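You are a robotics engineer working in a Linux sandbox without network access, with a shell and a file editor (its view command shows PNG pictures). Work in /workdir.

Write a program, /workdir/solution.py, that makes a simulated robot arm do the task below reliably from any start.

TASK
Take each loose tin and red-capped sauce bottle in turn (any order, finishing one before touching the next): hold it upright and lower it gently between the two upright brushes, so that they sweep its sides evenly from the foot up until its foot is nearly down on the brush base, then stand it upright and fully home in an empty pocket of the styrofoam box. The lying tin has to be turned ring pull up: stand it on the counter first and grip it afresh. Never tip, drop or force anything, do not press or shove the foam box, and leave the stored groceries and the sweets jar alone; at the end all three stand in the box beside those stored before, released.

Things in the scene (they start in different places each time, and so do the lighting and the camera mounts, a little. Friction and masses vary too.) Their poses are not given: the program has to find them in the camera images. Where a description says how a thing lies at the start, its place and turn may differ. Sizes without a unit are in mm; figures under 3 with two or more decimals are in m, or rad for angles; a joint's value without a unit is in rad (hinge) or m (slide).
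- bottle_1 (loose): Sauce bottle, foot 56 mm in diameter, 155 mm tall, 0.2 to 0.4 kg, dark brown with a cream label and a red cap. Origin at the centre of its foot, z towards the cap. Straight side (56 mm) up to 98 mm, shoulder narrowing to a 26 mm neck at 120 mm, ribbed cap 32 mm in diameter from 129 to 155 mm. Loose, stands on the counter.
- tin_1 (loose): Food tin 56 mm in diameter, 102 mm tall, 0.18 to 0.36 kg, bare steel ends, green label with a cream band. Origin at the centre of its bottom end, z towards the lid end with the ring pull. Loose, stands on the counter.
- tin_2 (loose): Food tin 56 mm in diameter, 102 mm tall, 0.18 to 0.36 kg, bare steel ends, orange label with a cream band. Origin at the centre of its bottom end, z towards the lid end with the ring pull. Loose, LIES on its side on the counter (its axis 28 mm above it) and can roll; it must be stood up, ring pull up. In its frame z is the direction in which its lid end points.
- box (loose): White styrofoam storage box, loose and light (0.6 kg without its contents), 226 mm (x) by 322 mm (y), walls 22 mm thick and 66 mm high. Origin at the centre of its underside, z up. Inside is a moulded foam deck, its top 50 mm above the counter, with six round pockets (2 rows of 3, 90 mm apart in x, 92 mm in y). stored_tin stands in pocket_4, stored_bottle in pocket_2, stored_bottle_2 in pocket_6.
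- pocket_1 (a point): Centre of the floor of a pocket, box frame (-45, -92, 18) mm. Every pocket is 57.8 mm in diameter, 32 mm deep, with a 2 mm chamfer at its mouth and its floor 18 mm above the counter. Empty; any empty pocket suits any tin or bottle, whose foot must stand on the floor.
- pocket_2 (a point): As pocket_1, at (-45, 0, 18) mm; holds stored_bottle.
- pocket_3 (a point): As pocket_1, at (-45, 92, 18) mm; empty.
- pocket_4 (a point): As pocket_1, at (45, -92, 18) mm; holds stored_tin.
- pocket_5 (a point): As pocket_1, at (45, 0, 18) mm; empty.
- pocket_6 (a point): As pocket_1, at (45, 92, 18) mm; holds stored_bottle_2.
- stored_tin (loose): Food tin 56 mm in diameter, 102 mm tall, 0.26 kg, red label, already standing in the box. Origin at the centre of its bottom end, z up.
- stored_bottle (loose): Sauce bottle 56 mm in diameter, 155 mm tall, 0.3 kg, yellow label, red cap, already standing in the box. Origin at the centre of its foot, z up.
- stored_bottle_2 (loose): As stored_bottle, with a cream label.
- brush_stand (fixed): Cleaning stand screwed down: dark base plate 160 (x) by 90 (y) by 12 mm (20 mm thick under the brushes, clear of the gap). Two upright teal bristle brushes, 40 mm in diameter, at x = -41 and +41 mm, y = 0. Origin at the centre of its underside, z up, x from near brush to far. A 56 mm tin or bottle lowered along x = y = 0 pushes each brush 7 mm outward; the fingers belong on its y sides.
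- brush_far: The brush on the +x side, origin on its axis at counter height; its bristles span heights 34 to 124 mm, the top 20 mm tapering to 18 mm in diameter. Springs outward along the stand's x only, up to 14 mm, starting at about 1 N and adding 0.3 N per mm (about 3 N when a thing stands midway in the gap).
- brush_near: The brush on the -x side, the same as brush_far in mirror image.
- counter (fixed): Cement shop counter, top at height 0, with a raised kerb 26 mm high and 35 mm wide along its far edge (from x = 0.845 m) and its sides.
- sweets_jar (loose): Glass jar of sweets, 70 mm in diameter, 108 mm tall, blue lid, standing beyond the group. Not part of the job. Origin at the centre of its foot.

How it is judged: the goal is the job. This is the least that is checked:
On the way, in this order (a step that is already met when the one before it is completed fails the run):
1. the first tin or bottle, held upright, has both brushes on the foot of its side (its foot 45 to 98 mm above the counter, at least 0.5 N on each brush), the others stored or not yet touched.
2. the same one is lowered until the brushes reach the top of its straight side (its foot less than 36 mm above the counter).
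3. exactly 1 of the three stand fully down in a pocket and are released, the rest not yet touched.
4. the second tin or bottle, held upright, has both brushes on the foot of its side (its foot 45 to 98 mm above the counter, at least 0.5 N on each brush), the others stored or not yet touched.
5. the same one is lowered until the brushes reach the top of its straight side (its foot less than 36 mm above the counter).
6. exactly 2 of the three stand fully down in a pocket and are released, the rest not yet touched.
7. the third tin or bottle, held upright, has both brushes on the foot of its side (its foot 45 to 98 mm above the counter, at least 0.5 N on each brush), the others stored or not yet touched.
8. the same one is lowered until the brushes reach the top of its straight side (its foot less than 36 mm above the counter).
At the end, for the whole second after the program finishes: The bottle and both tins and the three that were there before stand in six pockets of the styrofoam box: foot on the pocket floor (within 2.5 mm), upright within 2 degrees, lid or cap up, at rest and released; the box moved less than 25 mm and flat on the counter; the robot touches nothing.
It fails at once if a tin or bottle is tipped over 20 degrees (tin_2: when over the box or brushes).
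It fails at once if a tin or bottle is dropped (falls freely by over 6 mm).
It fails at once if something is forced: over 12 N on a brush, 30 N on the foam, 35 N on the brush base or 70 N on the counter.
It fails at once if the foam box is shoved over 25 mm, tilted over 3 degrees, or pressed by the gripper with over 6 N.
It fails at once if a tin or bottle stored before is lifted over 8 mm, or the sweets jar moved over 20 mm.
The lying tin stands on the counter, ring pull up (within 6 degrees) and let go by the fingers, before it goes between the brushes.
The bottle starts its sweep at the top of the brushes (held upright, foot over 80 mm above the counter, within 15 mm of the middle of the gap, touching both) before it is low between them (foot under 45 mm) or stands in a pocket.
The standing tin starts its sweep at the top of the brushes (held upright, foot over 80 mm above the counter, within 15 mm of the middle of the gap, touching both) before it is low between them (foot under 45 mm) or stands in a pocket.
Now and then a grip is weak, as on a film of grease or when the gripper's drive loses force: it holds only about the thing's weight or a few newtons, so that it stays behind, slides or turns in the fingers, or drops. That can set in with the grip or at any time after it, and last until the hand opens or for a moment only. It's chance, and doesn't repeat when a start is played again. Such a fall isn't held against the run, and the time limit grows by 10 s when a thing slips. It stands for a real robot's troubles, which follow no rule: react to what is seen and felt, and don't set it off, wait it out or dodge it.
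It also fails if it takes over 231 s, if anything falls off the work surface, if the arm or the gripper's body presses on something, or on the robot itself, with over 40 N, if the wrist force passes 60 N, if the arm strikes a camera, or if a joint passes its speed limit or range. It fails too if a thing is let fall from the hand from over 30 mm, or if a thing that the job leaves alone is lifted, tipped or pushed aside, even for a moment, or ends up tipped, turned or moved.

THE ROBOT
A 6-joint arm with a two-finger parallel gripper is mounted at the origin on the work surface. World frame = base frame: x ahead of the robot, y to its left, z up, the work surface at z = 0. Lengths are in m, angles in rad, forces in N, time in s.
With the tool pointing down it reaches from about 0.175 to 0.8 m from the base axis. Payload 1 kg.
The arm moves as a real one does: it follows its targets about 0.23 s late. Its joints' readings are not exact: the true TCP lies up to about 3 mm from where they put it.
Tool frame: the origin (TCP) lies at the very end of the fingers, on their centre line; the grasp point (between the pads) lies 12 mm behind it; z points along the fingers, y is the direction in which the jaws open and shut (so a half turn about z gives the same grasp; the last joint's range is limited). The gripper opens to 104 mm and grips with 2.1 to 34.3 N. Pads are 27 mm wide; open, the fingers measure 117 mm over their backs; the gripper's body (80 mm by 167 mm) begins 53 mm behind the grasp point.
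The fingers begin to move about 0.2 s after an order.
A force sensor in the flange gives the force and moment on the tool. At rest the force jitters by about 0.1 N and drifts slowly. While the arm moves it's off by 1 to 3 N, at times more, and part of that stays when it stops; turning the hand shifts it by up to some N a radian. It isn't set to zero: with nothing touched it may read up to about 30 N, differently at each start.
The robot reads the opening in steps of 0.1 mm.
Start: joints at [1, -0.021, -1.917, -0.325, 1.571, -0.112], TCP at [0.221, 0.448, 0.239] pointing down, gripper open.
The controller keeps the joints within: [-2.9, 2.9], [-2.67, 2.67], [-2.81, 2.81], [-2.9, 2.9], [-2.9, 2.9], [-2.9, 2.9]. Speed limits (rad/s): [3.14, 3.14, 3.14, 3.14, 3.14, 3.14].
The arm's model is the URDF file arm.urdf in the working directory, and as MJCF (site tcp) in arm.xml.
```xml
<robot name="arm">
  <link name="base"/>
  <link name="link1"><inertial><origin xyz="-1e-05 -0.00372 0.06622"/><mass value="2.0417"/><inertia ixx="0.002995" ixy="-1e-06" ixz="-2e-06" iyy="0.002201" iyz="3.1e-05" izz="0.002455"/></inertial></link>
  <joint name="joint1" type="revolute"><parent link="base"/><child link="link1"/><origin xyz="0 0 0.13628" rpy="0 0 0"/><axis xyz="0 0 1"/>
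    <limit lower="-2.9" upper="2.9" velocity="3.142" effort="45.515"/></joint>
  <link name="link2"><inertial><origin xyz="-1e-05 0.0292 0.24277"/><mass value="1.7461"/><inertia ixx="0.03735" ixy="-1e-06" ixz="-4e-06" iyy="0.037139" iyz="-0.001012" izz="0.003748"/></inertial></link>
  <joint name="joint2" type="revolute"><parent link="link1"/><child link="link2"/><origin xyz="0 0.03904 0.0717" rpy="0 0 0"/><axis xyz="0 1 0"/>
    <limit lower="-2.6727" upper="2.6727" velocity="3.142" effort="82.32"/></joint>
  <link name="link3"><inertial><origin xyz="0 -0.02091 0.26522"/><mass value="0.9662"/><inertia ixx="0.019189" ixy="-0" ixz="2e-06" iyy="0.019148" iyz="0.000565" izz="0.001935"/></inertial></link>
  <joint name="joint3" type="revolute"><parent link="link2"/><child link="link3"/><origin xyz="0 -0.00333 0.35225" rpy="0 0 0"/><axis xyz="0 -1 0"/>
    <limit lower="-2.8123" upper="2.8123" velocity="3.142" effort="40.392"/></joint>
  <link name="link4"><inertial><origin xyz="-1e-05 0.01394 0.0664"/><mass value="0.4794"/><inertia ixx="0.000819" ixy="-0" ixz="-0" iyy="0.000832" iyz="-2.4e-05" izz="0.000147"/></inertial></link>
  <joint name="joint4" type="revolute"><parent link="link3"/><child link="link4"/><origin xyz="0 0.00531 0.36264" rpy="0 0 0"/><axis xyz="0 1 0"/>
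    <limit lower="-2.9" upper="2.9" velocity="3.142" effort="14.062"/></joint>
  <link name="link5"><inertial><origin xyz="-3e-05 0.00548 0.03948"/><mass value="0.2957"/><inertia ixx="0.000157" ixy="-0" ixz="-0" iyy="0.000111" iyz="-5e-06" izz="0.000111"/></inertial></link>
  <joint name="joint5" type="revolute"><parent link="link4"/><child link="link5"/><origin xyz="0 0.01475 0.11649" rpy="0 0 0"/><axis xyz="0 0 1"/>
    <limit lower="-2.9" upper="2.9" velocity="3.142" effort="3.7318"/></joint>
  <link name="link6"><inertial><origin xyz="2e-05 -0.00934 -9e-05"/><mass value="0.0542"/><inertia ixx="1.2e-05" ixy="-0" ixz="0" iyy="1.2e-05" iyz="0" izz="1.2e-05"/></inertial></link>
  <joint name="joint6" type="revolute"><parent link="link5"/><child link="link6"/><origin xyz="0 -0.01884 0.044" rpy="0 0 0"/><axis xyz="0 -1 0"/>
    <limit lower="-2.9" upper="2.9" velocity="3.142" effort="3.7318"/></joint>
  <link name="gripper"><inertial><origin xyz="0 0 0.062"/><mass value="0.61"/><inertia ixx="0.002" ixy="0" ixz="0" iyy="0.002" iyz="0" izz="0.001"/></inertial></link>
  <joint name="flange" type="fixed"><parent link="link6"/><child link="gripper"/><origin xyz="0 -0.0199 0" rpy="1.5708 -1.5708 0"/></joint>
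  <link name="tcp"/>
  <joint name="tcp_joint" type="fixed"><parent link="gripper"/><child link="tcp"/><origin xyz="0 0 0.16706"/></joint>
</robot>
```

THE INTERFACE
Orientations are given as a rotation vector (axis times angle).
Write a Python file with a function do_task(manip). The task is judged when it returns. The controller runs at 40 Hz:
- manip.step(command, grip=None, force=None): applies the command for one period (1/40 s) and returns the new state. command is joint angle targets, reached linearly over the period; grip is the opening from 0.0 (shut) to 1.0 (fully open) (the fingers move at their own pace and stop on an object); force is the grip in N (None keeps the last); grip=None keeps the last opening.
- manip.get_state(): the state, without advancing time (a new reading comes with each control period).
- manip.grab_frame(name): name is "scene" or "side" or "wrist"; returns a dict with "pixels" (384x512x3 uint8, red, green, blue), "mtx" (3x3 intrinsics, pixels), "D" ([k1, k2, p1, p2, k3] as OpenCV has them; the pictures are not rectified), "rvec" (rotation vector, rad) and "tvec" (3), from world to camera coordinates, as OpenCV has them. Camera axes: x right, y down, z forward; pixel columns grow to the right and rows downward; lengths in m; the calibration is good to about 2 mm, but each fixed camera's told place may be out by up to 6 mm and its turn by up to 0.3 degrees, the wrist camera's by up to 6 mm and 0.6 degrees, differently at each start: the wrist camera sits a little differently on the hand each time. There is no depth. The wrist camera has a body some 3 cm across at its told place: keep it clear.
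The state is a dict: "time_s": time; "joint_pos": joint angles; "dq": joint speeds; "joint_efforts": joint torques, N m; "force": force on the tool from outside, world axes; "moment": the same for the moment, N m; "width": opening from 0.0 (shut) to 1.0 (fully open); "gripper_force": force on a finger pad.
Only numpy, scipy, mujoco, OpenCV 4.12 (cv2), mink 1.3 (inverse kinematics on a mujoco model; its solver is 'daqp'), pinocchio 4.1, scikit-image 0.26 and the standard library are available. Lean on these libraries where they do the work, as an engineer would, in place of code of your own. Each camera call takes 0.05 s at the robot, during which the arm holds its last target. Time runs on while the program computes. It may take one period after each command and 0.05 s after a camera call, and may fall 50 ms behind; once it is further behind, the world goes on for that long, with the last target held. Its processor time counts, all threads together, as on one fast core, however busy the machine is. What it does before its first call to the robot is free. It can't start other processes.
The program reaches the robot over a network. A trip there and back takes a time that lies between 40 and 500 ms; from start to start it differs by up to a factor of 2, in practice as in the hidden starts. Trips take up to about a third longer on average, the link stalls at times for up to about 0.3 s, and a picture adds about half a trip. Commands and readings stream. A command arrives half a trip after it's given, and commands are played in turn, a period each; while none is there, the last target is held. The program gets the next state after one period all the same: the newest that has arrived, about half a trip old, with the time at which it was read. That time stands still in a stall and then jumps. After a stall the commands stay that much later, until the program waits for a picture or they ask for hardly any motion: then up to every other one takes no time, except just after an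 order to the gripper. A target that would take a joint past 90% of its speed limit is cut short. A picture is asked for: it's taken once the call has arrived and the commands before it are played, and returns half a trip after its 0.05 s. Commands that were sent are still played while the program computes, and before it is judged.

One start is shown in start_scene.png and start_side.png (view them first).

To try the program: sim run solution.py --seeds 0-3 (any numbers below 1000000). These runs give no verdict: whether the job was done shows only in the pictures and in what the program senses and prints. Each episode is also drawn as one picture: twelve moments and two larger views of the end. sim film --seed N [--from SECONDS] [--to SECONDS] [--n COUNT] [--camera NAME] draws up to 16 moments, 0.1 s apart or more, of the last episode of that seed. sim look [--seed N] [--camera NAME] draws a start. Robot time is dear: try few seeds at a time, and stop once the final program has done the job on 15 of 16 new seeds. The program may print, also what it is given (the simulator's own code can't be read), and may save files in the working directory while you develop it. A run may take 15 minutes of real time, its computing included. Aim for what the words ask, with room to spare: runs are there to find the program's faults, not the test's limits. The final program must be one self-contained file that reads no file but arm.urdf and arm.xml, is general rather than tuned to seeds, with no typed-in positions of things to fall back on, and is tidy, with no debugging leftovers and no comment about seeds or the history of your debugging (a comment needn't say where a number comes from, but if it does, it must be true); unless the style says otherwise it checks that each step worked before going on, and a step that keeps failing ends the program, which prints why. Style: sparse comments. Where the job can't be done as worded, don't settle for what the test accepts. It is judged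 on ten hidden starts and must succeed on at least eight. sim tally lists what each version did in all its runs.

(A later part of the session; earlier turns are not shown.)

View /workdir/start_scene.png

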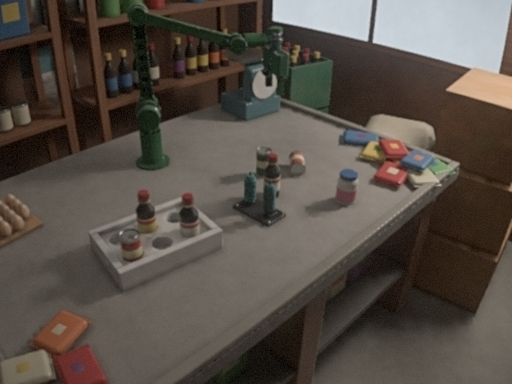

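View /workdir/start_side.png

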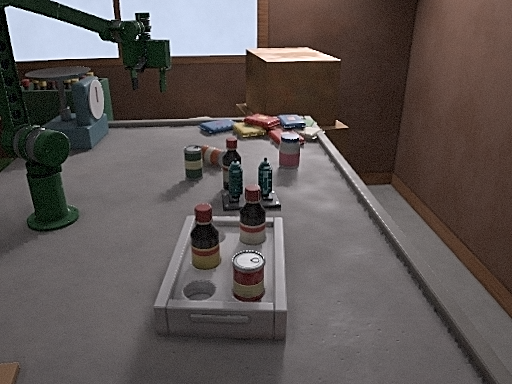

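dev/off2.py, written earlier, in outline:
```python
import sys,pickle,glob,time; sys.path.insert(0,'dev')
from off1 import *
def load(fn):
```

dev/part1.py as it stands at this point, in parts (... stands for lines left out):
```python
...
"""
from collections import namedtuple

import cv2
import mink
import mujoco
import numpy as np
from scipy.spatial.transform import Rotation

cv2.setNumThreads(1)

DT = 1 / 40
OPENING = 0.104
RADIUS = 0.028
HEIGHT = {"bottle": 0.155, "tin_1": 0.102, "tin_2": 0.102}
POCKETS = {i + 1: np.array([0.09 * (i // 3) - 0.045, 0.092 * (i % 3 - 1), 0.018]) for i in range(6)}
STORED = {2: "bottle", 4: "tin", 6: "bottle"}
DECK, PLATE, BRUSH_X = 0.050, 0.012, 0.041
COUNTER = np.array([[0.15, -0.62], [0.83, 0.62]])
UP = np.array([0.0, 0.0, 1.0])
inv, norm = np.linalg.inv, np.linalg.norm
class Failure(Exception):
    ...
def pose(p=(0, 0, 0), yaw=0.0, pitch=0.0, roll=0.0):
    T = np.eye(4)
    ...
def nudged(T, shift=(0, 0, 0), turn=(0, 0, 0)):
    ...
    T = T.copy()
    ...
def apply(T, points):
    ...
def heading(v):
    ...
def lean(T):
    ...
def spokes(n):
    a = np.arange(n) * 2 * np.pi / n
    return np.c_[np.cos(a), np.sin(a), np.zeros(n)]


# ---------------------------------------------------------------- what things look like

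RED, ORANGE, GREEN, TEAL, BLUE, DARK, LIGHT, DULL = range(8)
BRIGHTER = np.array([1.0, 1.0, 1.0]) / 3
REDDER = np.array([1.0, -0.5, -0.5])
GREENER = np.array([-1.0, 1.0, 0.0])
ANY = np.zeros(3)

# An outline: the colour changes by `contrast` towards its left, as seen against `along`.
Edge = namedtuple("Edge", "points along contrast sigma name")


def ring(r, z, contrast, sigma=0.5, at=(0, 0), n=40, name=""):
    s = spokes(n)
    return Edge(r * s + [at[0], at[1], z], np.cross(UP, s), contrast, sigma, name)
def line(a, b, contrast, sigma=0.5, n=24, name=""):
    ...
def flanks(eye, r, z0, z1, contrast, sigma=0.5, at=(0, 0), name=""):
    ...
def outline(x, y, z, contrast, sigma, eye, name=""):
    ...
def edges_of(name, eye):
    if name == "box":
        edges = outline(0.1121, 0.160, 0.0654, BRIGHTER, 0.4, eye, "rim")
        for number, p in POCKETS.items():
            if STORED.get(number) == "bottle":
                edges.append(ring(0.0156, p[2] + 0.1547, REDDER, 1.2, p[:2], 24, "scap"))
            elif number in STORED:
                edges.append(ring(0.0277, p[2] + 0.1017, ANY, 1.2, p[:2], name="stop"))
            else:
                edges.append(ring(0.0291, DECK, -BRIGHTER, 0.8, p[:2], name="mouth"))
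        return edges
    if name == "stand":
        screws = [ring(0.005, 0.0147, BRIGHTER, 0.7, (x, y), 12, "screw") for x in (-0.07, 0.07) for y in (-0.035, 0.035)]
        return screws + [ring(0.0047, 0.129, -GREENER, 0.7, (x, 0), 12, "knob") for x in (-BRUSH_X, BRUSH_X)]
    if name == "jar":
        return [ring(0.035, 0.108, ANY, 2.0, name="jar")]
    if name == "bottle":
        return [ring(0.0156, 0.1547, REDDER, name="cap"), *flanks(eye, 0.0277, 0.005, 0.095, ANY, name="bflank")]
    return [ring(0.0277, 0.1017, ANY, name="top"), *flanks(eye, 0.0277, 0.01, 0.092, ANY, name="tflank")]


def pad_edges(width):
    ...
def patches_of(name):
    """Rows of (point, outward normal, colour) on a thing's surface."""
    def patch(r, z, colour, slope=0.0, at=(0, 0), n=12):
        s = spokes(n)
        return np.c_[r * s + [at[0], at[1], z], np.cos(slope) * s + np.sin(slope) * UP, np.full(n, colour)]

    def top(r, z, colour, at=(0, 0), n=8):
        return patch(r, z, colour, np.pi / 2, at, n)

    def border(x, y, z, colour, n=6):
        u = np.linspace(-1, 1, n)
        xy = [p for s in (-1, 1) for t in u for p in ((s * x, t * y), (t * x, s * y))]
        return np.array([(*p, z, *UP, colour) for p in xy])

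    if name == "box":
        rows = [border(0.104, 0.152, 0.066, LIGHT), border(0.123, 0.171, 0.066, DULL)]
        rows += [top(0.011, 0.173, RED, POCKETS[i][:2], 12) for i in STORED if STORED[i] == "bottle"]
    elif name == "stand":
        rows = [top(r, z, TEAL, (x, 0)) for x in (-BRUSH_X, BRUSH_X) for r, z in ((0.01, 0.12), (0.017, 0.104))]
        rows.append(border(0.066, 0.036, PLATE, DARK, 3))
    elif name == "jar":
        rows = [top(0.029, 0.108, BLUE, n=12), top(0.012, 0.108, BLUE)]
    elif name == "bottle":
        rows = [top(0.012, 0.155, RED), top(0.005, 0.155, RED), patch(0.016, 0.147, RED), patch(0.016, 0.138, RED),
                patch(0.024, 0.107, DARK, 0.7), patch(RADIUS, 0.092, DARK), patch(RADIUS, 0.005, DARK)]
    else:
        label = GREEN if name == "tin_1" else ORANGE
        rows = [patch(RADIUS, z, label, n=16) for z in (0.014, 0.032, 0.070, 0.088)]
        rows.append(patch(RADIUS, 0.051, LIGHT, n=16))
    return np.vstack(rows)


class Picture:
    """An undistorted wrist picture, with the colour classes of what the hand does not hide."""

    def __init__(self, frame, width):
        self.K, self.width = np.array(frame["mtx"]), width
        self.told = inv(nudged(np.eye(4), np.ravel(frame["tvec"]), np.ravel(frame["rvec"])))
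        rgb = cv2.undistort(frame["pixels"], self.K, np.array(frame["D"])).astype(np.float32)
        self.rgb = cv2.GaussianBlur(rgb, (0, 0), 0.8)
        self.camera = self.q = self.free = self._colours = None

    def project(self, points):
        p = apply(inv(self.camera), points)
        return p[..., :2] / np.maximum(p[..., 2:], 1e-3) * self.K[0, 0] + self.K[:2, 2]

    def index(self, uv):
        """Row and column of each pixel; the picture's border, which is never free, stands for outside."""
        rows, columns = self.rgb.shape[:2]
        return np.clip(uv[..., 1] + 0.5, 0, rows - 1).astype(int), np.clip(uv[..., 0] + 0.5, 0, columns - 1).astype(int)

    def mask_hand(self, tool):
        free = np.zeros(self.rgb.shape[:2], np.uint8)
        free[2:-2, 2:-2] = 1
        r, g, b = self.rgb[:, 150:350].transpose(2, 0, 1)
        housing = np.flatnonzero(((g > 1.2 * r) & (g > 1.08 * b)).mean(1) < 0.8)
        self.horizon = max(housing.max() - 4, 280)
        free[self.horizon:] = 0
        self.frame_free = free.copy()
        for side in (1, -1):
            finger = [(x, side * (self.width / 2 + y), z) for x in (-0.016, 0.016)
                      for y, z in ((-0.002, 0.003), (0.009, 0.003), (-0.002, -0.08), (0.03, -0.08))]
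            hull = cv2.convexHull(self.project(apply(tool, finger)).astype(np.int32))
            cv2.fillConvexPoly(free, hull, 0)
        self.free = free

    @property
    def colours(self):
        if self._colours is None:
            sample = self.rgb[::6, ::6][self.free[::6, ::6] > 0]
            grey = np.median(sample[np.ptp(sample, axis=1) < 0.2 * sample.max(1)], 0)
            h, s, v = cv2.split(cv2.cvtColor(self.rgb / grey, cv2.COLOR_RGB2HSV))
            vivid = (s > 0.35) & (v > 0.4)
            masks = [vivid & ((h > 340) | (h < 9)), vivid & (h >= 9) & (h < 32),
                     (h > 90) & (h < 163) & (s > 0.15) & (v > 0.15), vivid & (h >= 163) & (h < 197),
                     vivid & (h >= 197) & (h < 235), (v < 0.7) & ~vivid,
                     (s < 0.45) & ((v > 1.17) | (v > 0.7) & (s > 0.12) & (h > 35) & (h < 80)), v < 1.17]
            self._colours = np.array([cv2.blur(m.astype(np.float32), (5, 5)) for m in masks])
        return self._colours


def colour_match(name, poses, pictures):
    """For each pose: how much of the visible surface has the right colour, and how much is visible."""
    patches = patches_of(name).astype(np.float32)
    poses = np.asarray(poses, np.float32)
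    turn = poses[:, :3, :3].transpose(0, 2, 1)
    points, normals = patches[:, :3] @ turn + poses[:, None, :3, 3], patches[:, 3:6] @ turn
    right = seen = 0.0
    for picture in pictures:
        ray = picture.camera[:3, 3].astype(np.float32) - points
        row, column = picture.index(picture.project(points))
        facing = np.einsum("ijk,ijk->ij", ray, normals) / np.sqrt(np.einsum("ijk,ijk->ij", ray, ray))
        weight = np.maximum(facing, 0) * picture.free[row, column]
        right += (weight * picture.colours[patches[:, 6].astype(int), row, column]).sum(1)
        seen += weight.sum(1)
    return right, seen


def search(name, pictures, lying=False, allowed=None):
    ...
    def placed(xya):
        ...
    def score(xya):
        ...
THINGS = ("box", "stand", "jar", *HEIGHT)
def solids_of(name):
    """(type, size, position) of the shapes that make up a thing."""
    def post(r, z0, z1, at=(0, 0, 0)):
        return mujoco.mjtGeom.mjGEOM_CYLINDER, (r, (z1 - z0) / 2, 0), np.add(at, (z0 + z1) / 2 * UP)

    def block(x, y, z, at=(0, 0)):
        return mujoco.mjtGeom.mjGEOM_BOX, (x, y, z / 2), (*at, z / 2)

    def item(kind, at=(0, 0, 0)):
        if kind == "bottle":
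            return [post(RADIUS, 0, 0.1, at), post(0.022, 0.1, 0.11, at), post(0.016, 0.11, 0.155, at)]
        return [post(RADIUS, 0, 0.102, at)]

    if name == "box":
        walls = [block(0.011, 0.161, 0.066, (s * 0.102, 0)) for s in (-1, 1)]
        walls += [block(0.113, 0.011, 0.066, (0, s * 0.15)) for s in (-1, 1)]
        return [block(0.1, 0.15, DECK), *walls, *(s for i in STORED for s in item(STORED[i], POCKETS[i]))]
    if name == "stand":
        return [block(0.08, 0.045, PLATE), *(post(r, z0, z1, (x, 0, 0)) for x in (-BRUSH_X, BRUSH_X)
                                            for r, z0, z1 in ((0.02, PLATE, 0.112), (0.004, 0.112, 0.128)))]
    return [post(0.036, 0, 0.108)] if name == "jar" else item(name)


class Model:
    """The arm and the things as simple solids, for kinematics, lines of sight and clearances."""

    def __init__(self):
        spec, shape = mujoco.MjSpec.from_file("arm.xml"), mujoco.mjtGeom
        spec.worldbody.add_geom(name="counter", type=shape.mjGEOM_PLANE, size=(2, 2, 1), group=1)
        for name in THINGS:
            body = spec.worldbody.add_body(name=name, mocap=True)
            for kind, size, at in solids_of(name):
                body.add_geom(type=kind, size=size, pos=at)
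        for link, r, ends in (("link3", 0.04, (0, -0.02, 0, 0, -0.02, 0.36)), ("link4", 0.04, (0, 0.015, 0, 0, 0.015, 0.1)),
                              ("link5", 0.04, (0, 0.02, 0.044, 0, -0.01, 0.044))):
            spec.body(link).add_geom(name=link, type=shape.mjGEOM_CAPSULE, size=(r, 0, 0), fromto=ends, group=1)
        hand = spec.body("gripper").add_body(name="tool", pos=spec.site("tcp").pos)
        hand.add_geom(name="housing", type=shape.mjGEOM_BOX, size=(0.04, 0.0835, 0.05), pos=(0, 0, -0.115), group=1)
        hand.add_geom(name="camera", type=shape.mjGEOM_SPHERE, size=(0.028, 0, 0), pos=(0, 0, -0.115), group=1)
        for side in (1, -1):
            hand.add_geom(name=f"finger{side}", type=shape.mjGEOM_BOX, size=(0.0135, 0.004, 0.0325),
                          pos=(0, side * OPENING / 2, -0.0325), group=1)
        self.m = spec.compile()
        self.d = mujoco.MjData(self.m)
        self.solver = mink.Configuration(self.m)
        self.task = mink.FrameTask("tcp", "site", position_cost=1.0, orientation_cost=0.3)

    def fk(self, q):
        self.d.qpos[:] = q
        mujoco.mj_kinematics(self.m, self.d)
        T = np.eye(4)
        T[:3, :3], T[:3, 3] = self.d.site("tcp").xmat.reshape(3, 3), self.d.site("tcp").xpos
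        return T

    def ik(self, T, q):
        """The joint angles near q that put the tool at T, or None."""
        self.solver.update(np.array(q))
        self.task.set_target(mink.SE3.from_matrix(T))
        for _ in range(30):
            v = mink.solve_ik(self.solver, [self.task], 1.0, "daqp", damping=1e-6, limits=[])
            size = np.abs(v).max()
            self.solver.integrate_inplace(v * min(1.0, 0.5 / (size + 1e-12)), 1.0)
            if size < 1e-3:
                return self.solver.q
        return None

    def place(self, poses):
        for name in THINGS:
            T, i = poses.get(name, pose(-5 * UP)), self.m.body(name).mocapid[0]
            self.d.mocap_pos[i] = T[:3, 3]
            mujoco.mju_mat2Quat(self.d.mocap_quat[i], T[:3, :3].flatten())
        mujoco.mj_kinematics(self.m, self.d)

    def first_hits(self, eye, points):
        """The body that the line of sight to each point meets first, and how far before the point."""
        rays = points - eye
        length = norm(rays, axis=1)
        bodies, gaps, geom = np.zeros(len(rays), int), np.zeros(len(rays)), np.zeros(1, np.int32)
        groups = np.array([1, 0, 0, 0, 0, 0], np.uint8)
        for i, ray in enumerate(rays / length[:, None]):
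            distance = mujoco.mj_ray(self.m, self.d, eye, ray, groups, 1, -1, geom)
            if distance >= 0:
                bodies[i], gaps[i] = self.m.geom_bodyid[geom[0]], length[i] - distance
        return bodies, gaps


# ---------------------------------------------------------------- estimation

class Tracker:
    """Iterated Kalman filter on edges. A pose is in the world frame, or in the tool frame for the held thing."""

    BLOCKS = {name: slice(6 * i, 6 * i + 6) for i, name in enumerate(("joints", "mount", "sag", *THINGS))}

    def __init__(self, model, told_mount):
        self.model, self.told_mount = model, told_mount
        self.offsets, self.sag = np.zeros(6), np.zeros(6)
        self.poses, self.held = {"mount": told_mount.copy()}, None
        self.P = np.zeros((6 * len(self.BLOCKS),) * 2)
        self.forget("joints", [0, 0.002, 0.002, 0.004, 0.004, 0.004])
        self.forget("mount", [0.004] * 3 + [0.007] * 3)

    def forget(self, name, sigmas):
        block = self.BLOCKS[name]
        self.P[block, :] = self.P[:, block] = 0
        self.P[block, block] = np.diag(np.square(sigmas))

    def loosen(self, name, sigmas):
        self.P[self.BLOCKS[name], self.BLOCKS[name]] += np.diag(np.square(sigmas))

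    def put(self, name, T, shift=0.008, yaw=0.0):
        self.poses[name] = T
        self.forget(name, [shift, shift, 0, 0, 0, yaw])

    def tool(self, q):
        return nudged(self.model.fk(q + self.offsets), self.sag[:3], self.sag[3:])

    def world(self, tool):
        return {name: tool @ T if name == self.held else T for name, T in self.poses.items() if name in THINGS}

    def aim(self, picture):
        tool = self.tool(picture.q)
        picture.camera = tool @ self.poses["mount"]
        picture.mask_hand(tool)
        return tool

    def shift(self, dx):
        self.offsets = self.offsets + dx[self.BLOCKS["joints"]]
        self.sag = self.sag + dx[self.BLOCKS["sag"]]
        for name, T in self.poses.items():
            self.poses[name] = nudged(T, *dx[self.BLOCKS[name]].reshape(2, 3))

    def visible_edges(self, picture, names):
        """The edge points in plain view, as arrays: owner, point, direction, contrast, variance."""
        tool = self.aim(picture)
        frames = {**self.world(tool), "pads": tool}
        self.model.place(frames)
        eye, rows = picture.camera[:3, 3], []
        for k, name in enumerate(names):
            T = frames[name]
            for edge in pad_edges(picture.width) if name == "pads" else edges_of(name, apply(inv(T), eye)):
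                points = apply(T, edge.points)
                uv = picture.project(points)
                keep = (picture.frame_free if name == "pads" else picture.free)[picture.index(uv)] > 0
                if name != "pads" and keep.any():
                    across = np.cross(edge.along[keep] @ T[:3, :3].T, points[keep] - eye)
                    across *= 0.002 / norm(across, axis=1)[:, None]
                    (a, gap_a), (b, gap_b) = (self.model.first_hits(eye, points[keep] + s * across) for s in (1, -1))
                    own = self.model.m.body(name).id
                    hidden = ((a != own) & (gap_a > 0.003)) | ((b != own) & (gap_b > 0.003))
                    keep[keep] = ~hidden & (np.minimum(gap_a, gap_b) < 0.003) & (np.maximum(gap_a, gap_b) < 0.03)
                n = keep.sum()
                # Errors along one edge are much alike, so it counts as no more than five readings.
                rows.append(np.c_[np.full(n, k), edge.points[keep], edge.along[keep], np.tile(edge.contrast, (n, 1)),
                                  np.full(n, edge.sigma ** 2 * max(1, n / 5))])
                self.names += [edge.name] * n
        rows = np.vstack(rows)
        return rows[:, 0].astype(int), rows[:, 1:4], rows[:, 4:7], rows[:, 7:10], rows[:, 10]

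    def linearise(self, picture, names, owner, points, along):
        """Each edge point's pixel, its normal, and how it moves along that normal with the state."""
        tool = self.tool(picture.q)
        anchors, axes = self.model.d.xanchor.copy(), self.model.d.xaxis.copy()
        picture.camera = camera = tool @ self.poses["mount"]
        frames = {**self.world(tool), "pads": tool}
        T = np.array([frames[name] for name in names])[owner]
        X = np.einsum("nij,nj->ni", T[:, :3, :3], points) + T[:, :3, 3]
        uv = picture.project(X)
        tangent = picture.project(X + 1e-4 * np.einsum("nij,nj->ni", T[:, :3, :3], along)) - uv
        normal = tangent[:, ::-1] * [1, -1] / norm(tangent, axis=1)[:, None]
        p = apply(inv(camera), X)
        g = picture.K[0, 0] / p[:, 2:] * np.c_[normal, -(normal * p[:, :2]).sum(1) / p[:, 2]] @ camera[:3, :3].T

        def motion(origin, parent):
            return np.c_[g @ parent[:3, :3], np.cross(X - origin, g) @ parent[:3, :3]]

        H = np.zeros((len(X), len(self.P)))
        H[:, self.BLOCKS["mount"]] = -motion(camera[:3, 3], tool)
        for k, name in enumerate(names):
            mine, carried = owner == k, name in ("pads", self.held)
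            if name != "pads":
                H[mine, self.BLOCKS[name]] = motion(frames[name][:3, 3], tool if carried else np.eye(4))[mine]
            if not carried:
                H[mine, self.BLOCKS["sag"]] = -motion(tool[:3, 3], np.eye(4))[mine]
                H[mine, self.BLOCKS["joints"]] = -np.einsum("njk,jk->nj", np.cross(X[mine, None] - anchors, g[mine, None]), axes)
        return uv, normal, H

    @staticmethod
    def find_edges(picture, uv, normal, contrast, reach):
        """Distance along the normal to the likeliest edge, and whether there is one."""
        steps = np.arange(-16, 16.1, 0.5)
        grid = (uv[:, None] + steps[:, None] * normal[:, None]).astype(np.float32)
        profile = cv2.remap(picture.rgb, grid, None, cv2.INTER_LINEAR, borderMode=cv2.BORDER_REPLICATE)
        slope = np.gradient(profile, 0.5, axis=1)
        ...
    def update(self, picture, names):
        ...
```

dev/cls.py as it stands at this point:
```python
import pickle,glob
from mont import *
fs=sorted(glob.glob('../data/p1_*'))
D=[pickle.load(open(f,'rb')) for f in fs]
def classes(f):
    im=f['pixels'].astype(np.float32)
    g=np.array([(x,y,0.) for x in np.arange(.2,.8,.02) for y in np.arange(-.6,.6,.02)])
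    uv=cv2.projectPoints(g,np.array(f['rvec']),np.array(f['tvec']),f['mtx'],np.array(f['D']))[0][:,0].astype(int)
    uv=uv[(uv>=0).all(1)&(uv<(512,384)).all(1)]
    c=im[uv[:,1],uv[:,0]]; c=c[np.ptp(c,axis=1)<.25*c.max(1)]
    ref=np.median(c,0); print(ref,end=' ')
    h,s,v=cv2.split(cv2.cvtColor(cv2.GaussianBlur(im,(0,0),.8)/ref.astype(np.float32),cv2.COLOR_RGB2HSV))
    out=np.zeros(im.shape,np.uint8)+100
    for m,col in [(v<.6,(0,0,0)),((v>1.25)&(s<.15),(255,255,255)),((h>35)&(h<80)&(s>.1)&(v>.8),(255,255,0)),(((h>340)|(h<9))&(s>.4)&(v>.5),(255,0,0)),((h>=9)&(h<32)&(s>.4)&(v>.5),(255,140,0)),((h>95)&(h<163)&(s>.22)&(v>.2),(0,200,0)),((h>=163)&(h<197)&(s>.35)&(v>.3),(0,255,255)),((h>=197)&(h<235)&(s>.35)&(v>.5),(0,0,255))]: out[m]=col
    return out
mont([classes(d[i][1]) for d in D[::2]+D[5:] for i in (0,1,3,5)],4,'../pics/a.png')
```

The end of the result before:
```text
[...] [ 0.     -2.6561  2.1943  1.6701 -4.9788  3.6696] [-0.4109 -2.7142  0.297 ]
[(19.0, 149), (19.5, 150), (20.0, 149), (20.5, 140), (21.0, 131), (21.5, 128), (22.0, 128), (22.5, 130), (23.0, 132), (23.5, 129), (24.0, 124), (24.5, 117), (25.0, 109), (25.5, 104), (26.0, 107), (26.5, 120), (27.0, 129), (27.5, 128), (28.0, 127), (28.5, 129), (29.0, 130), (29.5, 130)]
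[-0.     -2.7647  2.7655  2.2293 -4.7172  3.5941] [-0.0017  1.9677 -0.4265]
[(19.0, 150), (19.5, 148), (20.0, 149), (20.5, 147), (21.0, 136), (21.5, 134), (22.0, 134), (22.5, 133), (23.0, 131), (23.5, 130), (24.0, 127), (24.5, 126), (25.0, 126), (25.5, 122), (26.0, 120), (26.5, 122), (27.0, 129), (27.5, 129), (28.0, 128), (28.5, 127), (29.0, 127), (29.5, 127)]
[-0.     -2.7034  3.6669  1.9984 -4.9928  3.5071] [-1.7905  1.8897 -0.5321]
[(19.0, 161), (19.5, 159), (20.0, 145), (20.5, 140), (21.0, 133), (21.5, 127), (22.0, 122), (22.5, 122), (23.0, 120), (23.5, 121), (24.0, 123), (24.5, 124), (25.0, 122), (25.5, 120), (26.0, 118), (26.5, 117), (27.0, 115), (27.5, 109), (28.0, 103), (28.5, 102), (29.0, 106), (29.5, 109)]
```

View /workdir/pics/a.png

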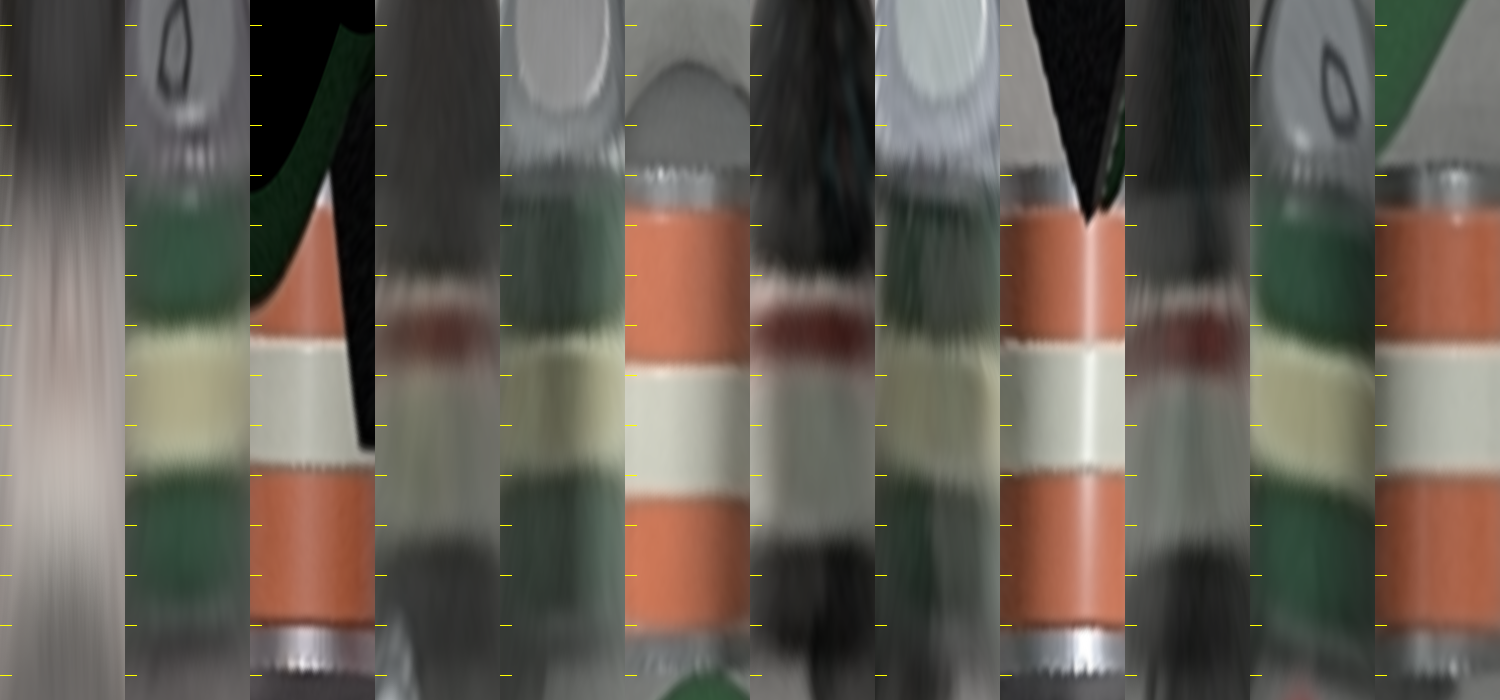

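```bash
cd /workdir; python - <<'E'
import mujoco; print(mujoco.__version__)
s=open('dev/part1.py').read()
def rep(a,b):
    global s
    assert a in s,a; s=s.replace(a,b)
rep('''        return [ring(0.0156, 0.1547, REDDER, name="cap"), *flanks(eye, 0.0277, 0.005, 0.095, ANY, name="bflank")]
    return [ring(0.0277, 0.1017, ANY, name="top"), *flanks(eye, 0.0277, 0.01, 0.092, ANY, name="tflank")]''',
'''        return [ring(0.0156, 0.1547, REDDER, 0.7, name="cap"), ring(0.0277, 0.027, BRIGHTER, n=60, name="blo"),
                ring(0.0277, 0.080, -BRIGHTER, n=60, name="bhi"), ring(0.0277, 0.0, -BRIGHTER, 1.0, n=60, name="bfoot"),
                *flanks(eye, 0.0277, 0.005, 0.095, ANY, name="bflank"), *flanks(eye, 0.0158, 0.133, 0.152, REDDER, name="cflank")]
    band, label = (BRIGHTER, GREENER) if name == "tin_1" else (-REDDER, REDDER)
    return [ring(0.0277, 0.1017, ANY, 0.7, name="top"), ring(0.0206, 0.1017, BRIGHTER, 0.7, name="lid"),
            ring(0.0277, 0.041, band, n=60, name="lo"), ring(0.0277, 0.067, -band, n=60, name="hi"),
            ring(0.0277, 0.009, label, 0.8, n=60, name="llo"), ring(0.0277, 0.0935, -label, 0.8, n=60, name="lhi"),
            *flanks(eye, 0.0277, 0.01, 0.092, ANY, name="tflank")]''')
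rep("RED, ORANGE, GREEN, TEAL, BLUE, DARK, LIGHT, DULL = range(8)","RED, ORANGE, GREEN, TEAL, BLUE, DARK, CREAM, LIGHT, DULL = range(9)")
rep('''(h > 90) & (h < 163) & (s > 0.15) & (v > 0.15), vivid''','''(h > 85) & (h < 168) & (s > 0.08) & (v > 0.2) & (v < 0.9), vivid''')
rep('''                     (s < 0.45) & ((v > 1.17) | (v > 0.7) & (s > 0.12) & (h > 35) & (h < 80)), v < 1.17]''','''                     (h > 35) & (h < 85) & (s > 0.08) & (s < 0.45) & (v > 0.6), (s < 0.25) & (v > 1.17), v < 1.17]''')
rep('''(0.014, 0.032, 0.070, 0.088)]
        rows.append(patch(RADIUS, 0.051, LIGHT, n=16))''','''(0.015, 0.031, 0.072, 0.087)]
        rows += [patch(RADIUS, z, CREAM if name == "tin_1" else LIGHT, n=16) for z in (0.046, 0.057)]''')
rep("for x in (-BRUSH_X, BRUSH_X) for r, z in ((0.01, 0.12), (0.017, 0.104))]","for x in (-BRUSH_X, BRUSH_X) for r, z in ((0.009, 0.118), (0.015, 0.104))]")
a=s.index("    @staticmethod\n    def find_edges")
s=s[:a]+'''    def snap(self, name, strength, H):
        """The change of a poorly known pose that lays its edges on the strongest contrasts."""
        block = self.BLOCKS[name]
        values, vectors = np.linalg.eigh(self.P[block, block])
        draws = np.random.default_rng(0).normal(size=(700, 6)) @ (vectors * np.sqrt(np.abs(values))).T
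        draws[0] = 0
        gain, best = np.sqrt(np.clip(strength, 0, 16)), np.zeros((1, 6))
        for scale, blur in ((1.0, 2.5), (0.35, 1.2), (0.12, 0.3)):
            trials = best[np.arange(len(draws)) % len(best)] + scale * draws
            at = np.clip(np.rint((trials @ H[:, block].T - STEPS[0]) * 2), 0, len(STEPS) - 1).astype(int)
            score = gaussian_filter1d(gain, blur, axis=1)[np.arange(len(gain)), at].sum(1)
            best = trials[np.argsort(-score)[:5]]
        dx = np.zeros(len(self.P))
        dx[block] = best[0]
        return dx

    def update(self, picture, names):
        """Fit the named things to a picture. Returns the share of each one's visible edges that was found."""
        self.sag = np.zeros(6)
        self.forget("sag", [0.0004] * 3 + [0.001] * 3)
        x, prior = np.zeros(len(self.P)), self.P
        vague = [name for name in names if name in THINGS and np.diag(prior)[self.BLOCKS[name]][:3].max() > 0.0025 ** 2]
        for i, limit in enumerate((0, 6, 4, 3, 2, 1.5, 1.2, 1.2)):
            if i in (0, 2):
                self.names = []
                owner, points, along, contrast, variance = self.visible_edges(picture, names)
                if not len(owner):
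                    return dict.fromkeys(names, 0.0)
            uv, normal, H = self.linearise(picture, names, owner, points, along)
            strength = picture.contrasts(uv, normal, contrast)
            if i == 0:
                mine = {name: owner == names.index(name) for name in vague}
                dx = sum((self.snap(name, strength[m], H[m]) for name, m in mine.items() if m.sum() > 15), 0 * x)
            else:
                reach = np.clip(1.5 * np.sqrt(np.abs((H @ prior * H).sum(1))), 1.2, limit)
                reach = np.where(np.isin(names, vague)[owner], np.minimum(reach, 2.5), reach)
                residual, found = nearest_peaks(strength, reach)
                weight = found / variance / (1 + (residual / (0.7 * reach)) ** 2) ** 2
                A = H.T * weight @ H
                self.P = np.linalg.solve(np.eye(len(x)) + prior @ A, prior)
                dx = self.P @ (H.T @ (weight * np.where(found, residual, 0)) + A @ x) - x
            self.shift(dx)
            x += dx
        self.P = (self.P + self.P.T) / 2
        self.aim(picture)
        self.dbg2 = H, owner, points, along, variance
        self.debug = uv, normal, residual, found, self.names
        close = found & (np.abs(residual) < 1.5)
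        return {name: close[owner == k].sum() / max((owner == k).sum(), 15) for k, name in enumerate(names)}
'''
rep('''    @property
    def colours(self):''','''    def contrasts(self, uv, normal, contrast):
        """How strongly the colour changes in the expected way, at STEPS along each normal."""
        grid = (uv[:, None] + STEPS[:, None] * normal[:, None]).astype(np.float32)
        slope = np.gradient(cv2.remap(self.rgb, grid, None, cv2.INTER_LINEAR, borderMode=cv2.BORDER_REPLICATE), 0.5, axis=1)
        return np.where(contrast.any(1)[:, None], np.einsum("nsc,nc->ns", slope, contrast), norm(slope, axis=2) / 2)

    @property
    def colours(self):''')
rep('''def colour_match(''','''def nearest_peaks(strength, reach):
    """Distance along each normal to the likeliest edge, and whether there is one."""
    before, here, after, steps = strength[:, :-2], strength[:, 1:-1], strength[:, 2:], STEPS[1:-1]
    peak = (here >= before) & (here > after) & (here > 1.5)
    merit = peak * np.sqrt(np.abs(here)) * np.exp(-0.5 * (steps / reach[:, None]) ** 2)
    best = np.arange(len(merit)), merit.argmax(1)
    curve = np.minimum(before[best] - 2 * here[best] + after[best], -1e-6)
    return steps[best[1]] + 0.25 * (before[best] - after[best]) / curve, merit[best] > 0.1


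def colour_match(''')
rep("ANY = np.zeros(3)\n","ANY = np.zeros(3)\nSTEPS = np.arange(-28, 28.1, 0.5)\n")
rep("from scipy.spatial","from scipy.ndimage import gaussian_filter1d\nfrom scipy.spatial")
rep("self.forget(\"joints\", [0, 0.002, 0.002, 0.004, 0.004, 0.004])","self.forget(\"joints\", [0, 0.003, 0.003, 0.004, 0.004, 0.004])")
open('dev/part1.py','w').write(s)
E
cat > dev/off3.py <<'E'
import sys; sys.path.insert(0,'dev')
from off2 import *
ims=[]
for si,fn in enumerate(sorted(glob.glob('data/p2_*'))):
    tr,pics=load(fn); tr.update(pics[0],['pads']); [tr.aim(p) for p in pics]
    T,sc,sh=search('box',pics[1:5]); tr.put('box',T,yaw=.05)
    for p in [pics[4],pics[7],pics[3]]: print(tr.update(p,['box','pads']))
    print(tr.offsets*1e3,(tr.poses['mount']-tr.told_mount)[:3,3]*1e3)
    tr.sag[:]=0
    for p in pics: tr.aim(p)
    al=lambda P:(abs(apply(inv(tr.poses['box']),P)[:,:2])>(.113,.161)).any(1)
    for n,k in (('stand',9),('bottle',2),('tin_1',10),('tin_2',2)):
        T,sc,sh=search(n,pics[1:5],n=='tin_2',al); tr.put(n,T,.005,yaw=.04*(n in('stand','tin_2')))
        t=time.process_time(); r=tr.update(pics[k],[n]); ims.append(overlay(tr,pics[k],1))
        print(n,round(sc,1),round(sh,2),r,(tr.poses[n]-T)[:2,3]*1e3,round(time.process_time()-t,2))
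mont(ims,4,'pics/a.png')
E
python dev/off3.py
```

View /workdir/pics/a.png

```text
3.10.0
{'box': np.float64(0.9886685552407932), 'pads': np.float64(0.8541666666666666)}
{'box': np.float64(0.9785276073619632), 'pads': np.float64(0.9166666666666666)}
{'box': np.float64(0.9153846153846154), 'pads': np.float64(1.0)}
[ 0.     -3.5226  2.2325  2.2356 -3.6353  0.7178] [-1.3248 -2.4383  2.5526]
stand 61.4 0.84 {'stand': np.float64(1.0)} [3.2275 1.5501] 0.08
bottle 17.8 0.89 {'bottle': np.float64(0.9026548672566371)} [ 0.5283 -1.9334] 0.05
tin_1 12.8 0.7 {'tin_1': np.float64(0.6686390532544378)} [-0.0174  0.05  ] 0.05
tin_2 34.2 0.91 {'tin_2': np.float64(0.8804347826086957)} [ 0.7664 -0.6849] 0.06
{'box': np.float64(0.9805013927576601), 'pads': np.float64(0.5208333333333334)}
{'box': np.float64(0.4041095890410959), 'pads': np.float64(0.6041666666666666)}
{'box': np.float64(0.9299363057324841), 'pads': np.float64(0.5625)}
[-0.      5.2115 -3.5951 -3.3511 -5.6844 -3.1105] [ 1.4605  0.1475 -5.8482]
stand 40.5 0.64 {'stand': np.float64(1.0)} [-3.7034  1.1203] 0.06
bottle 36.9 0.77 {'bottle': np.float64(0.9420289855072463)} [1.237  1.8936] 0.05
tin_1 7.5 0.58 {'tin_1': np.float64(0.6761363636363636)} [-1.3993  3.5585] 0.06
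tin_2 24.8 0.85 {'tin_2': np.float64(0.6086956521739131)} [3.4676 2.3272] 0.09
{'box': np.float64(0.9746478873239437), 'pads': np.float64(1.0)}
{'box': np.float64(0.9866220735785953), 'pads': np.float64(0.9583333333333334)}
{'box': np.float64(0.9611650485436893), 'pads': np.float64(1.0)}
[ 0.     -3.0011  1.5598  1.9323 -2.8387  0.6657] [-0.112   1.9803 -0.4923]
stand 61.3 0.82 {'stand': np.float64(1.0)} [3.483  2.2466] 0.06
bottle 47.9 0.92 {'bottle': np.float64(0.8897058823529411)} [1.0119 0.521 ] 0.09
tin_1 6.8 0.64 {'tin_1': np.float64(0.653179190751445)} [-2.0249 -0.8507] 0.06
tin_2 28.4 0.82 {'tin_2': np.float64(0.8770053475935828)} [-0.3721 -1.9274] 0.07
{'box': np.float64(0.9853372434017595), 'pads': np.float64(0.9583333333333334)}
{'box': np.float64(0.9666666666666667), 'pads': np.float64(0.9791666666666666)}
{'box': np.float64(0.9529411764705882), 'pads': np.float64(1.0)}
[-0.     -3.2313  2.7187  0.0245 -3.2162  1.4995] [-1.687   1.8611 -0.5008]
stand 50.7 0.82 {'stand': np.float64(1.0)} [-0.4696 -1.6259] 0.06
bottle 48.3 0.92 {'bottle': np.float64(0.8785714285714286)} [0.0921 0.2439] 0.05
tin_1 21.6 0.87 {'tin_1': np.float64(0.6488095238095238)} [-2.5683 -1.4347] 0.07
tin_2 25.4 0.87 {'tin_2': np.float64(0.8378378378378378)} [-1.7604 -2.7643] 0.05
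```

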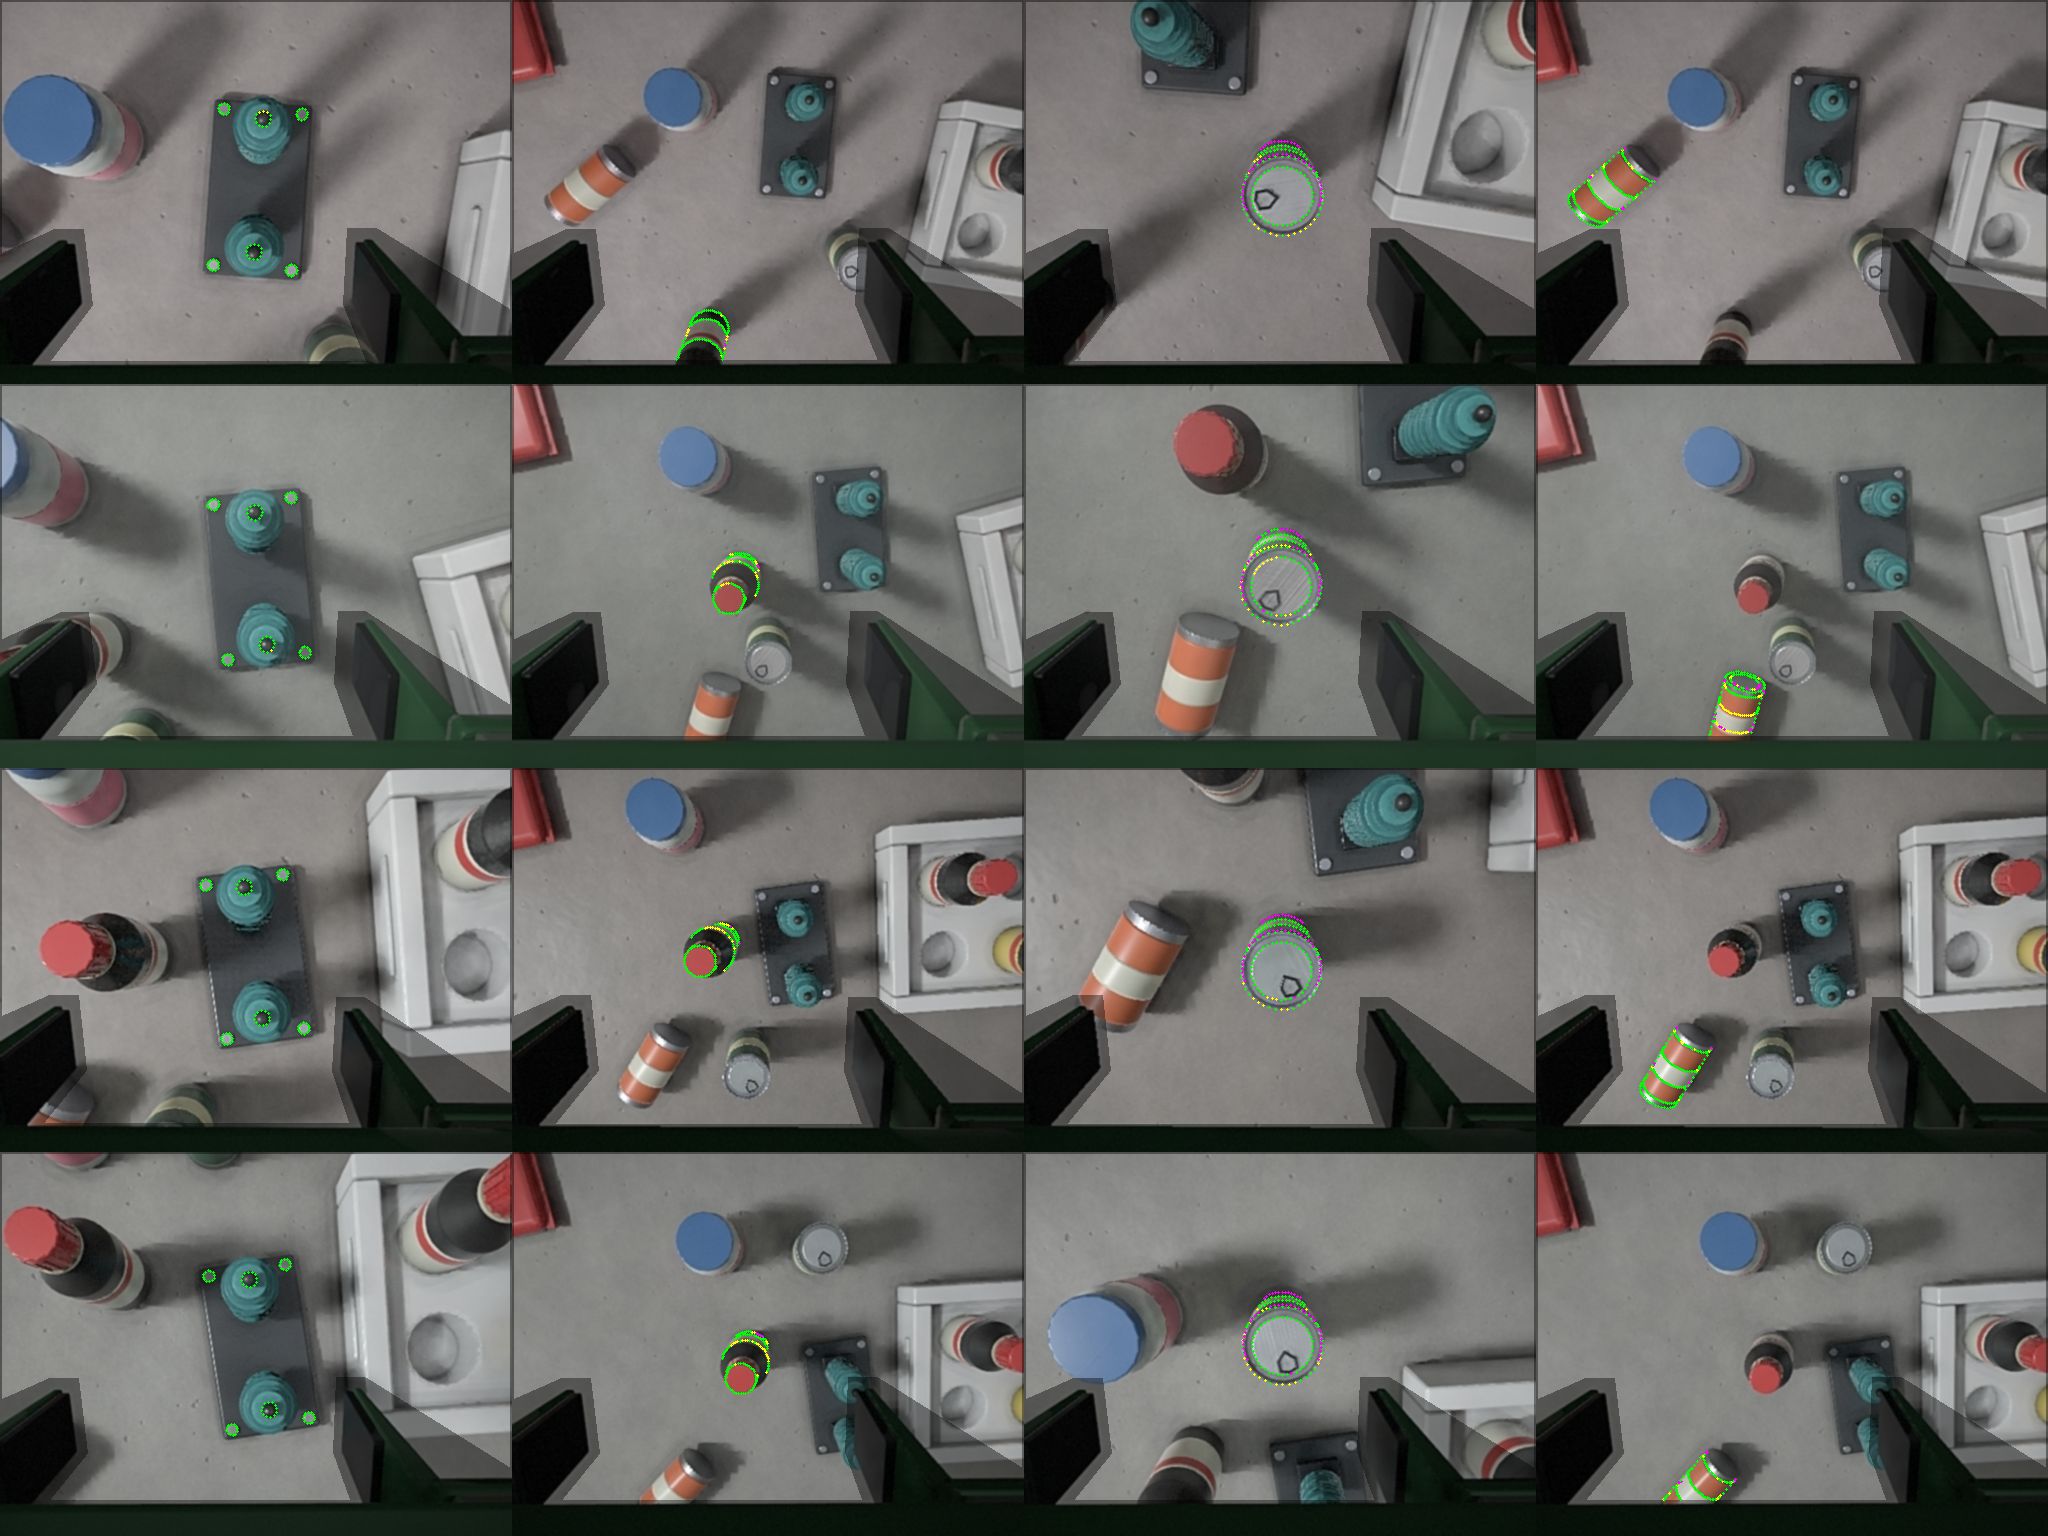

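```bash
cd /workdir; python - <<'E'
s=open('dev/part1.py').read()
def rep(a,b):
    global s
    assert a in s,a; s=s.replace(a,b)
rep('''        vague = [name for name in names if name in THINGS and np.diag(prior)[self.BLOCKS[name]][:3].max() > 0.0025 ** 2]
''','''        blocks = {name: self.BLOCKS.get(name, self.BLOCKS["mount"]) for name in names}
        vague = [name for name in names if np.diag(prior)[blocks[name]][:3].max() > 0.0025 ** 2]
''')
rep("self.snap(name, strength[m]","self.snap(blocks[name], strength[m]")
rep("def snap(self, name,","def snap(self, block,")
rep('''        block = self.BLOCKS[name]
        values,''','''        values,''')
rep('''    return [ring(0.0277, 0.1017, ANY, 0.7, name="top"), ring(0.0206, 0.1017, BRIGHTER, 0.7, name="lid"),
            ring(0.0277, 0.041, band, n=60, name="lo"), ring(0.0277, 0.067, -band, n=60, name="hi"),
            ring(0.0277, 0.009, label, 0.8, n=60, name="llo"), ring(0.0277, 0.0935, -label, 0.8, n=60, name="lhi"),
            *flanks(eye, 0.0277, 0.01, 0.092, ANY, name="tflank")]''','''    edges = [ring(0.0277, 0.041, band, n=60, name="lo"), ring(0.0277, 0.067, -band, n=60, name="hi"),
             *flanks(eye, 0.0277, 0.01, 0.092, ANY, name="tflank")]
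    if norm(eye[:2]) > 0.8 * abs(eye[2] - 0.05):
        return edges + [ring(0.0277, 0.009, label, n=60, name="llo"), ring(0.0277, 0.0935, -label, n=60, name="lhi")]
    return edges + [ring(0.0277, 0.1017, ANY, 0.7, name="top"), ring(0.0206, 0.1017, BRIGHTER, 0.7, name="lid")]''')
rep('''            ring(0.0277, 0.080''','''            ring(0.0277, 0.080''')
rep('''        return [ring(0.0156, 0.1547, REDDER, 0.7''','''        return [ring(0.0156, 0.1547, REDDER, 0.7''')
rep("        self.aim(picture)\n        self.dbg2","        self.aim(picture)\n        self.dbg2")
open('dev/part1.py','w').write(s)
E
cat > dev/off4.py <<'E'
import sys; sys.path.insert(0,'dev')
from off2 import *
for fn in sorted(glob.glob('data/p[12]_*')):
    D=pickle.load(open(fn,'rb')); D=[d[-3:] for d in D if len(d)==3 or d[0]=='wrist']; model=Model(); o=[]
    for i,(f,s,q) in enumerate(D[:7]):
        p=Picture(f,OPENING)
        if not i: tm=inv(model.fk(s['joint_pos']))@p.told
        tr=Tracker(model,tm); p.q=model.ik(p.told@inv(tm),q); r=tr.update(p,['pads'])['pads']
        o.append('%.2f %s'%(r,((tr.poses['mount']-tm)[:3,3]*1e3).round(1)))
    print(*o)
E
python dev/off4.py
```

```text
1.00 [ 1.6 -2.7  0.2] 0.90 [ 1.6 -2.6  0.2] 1.00 [ 1.6 -2.6  0.2] 1.00 [ 1.6 -2.6  0.3] 1.00 [ 1.6 -2.6  0.3] 1.00 [ 1.6 -2.6  0.2] 0.98 [ 1.7 -2.6  0.4]
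1.00 [ 3.1 -1.  -2.5] 1.00 [ 3.  -1.1 -2.5] 1.00 [ 3.1 -0.9 -2.5] 1.00 [ 3.1 -1.  -2.5] 1.00 [ 3.1 -1.  -2.6] 1.00 [ 3.1 -1.  -2.6] 1.00 [ 3.1 -1.1 -2.6]
1.00 [-1.6 -0.9  1.1] 0.81 [-1.6 -1.1  1.1] 0.96 [-1.6 -0.9  1. ] 0.90 [-1.6 -0.9  1. ] 0.85 [-1.9 -0.7  0.7] 1.00 [-1.6 -0.8  1.1] 1.00 [-1.6 -1.   1. ]
1.00 [ 1.2  3.5 -0.8] 1.00 [ 1.1  3.3 -0.9] 1.00 [ 1.1  3.3 -0.9] 1.00 [ 1.1  3.3 -0.8] 1.00 [ 1.1  3.3 -0.9] 0.98 [ 1.2  3.3 -0.8] 1.00 [ 1.1  3.3 -0.8]
1.00 [-5.3 -1.8 -3.9] 1.00 [-5.3 -1.8 -3.8] 0.98 [-5.4 -1.8 -3.9] 0.93 [-5.3 -1.7 -3.9] 0.98 [-5.3 -1.8 -3.8] 1.00 [-5.3 -1.9 -3.9] 1.00 [-5.4 -1.7 -3.9]
1.00 [-2.3 -0.6 -6. ] 1.00 [-2.3 -0.6 -6. ] 1.00 [-2.3 -0.6 -6. ] 1.00 [-2.3 -0.4 -5.9] 1.00 [-2.3 -0.7 -6. ] 1.00 [-2.3 -0.6 -6. ] 1.00 [-2.4 -0.4 -6. ]
1.00 [-1.1 -2.3  2.6] 0.94 [-1.1 -2.3  2.7] 1.00 [-1.  -2.2  2.8] 1.00 [-0.9 -2.3  2.8] 0.85 [-1.  -2.2  3. ] 1.00 [-1.1 -2.3  2.7] 1.00 [-0.9 -2.3  2.7]
1.00 [-0.8 -2.6  0.1] 0.83 [-0.8 -2.5  0.2] 1.00 [-0.9 -2.7  0.1] 1.00 [-0.9 -2.8  0. ] 0.90 [-0.5 -2.8  1.6] 0.96 [-0.8 -2.6  0.1] 1.00 [-0.9 -2.8  0.1]
1.00 [ 0.3  1.9 -0.3] 0.94 [ 0.3  1.9 -0.3] 1.00 [ 0.3  1.9 -0.4] 1.00 [ 0.2  1.9 -0.3] 1.00 [ 0.2  1.9 -0.3] 1.00 [ 0.3  1.8 -0.3] 1.00 [ 0.2  1.8 -0.4]
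1.00 [-1.1  1.3 -0.3] 0.90 [-1.1  1.3 -0.4] 0.83 [-1.1  1.3 -0.2] 1.00 [-0.9  1.1 -0.3] 0.96 [-1.   1.3 -0.3] 1.00 [-1.   1.5 -0.3] 1.00 [-1.1  1.3 -0.3]
```

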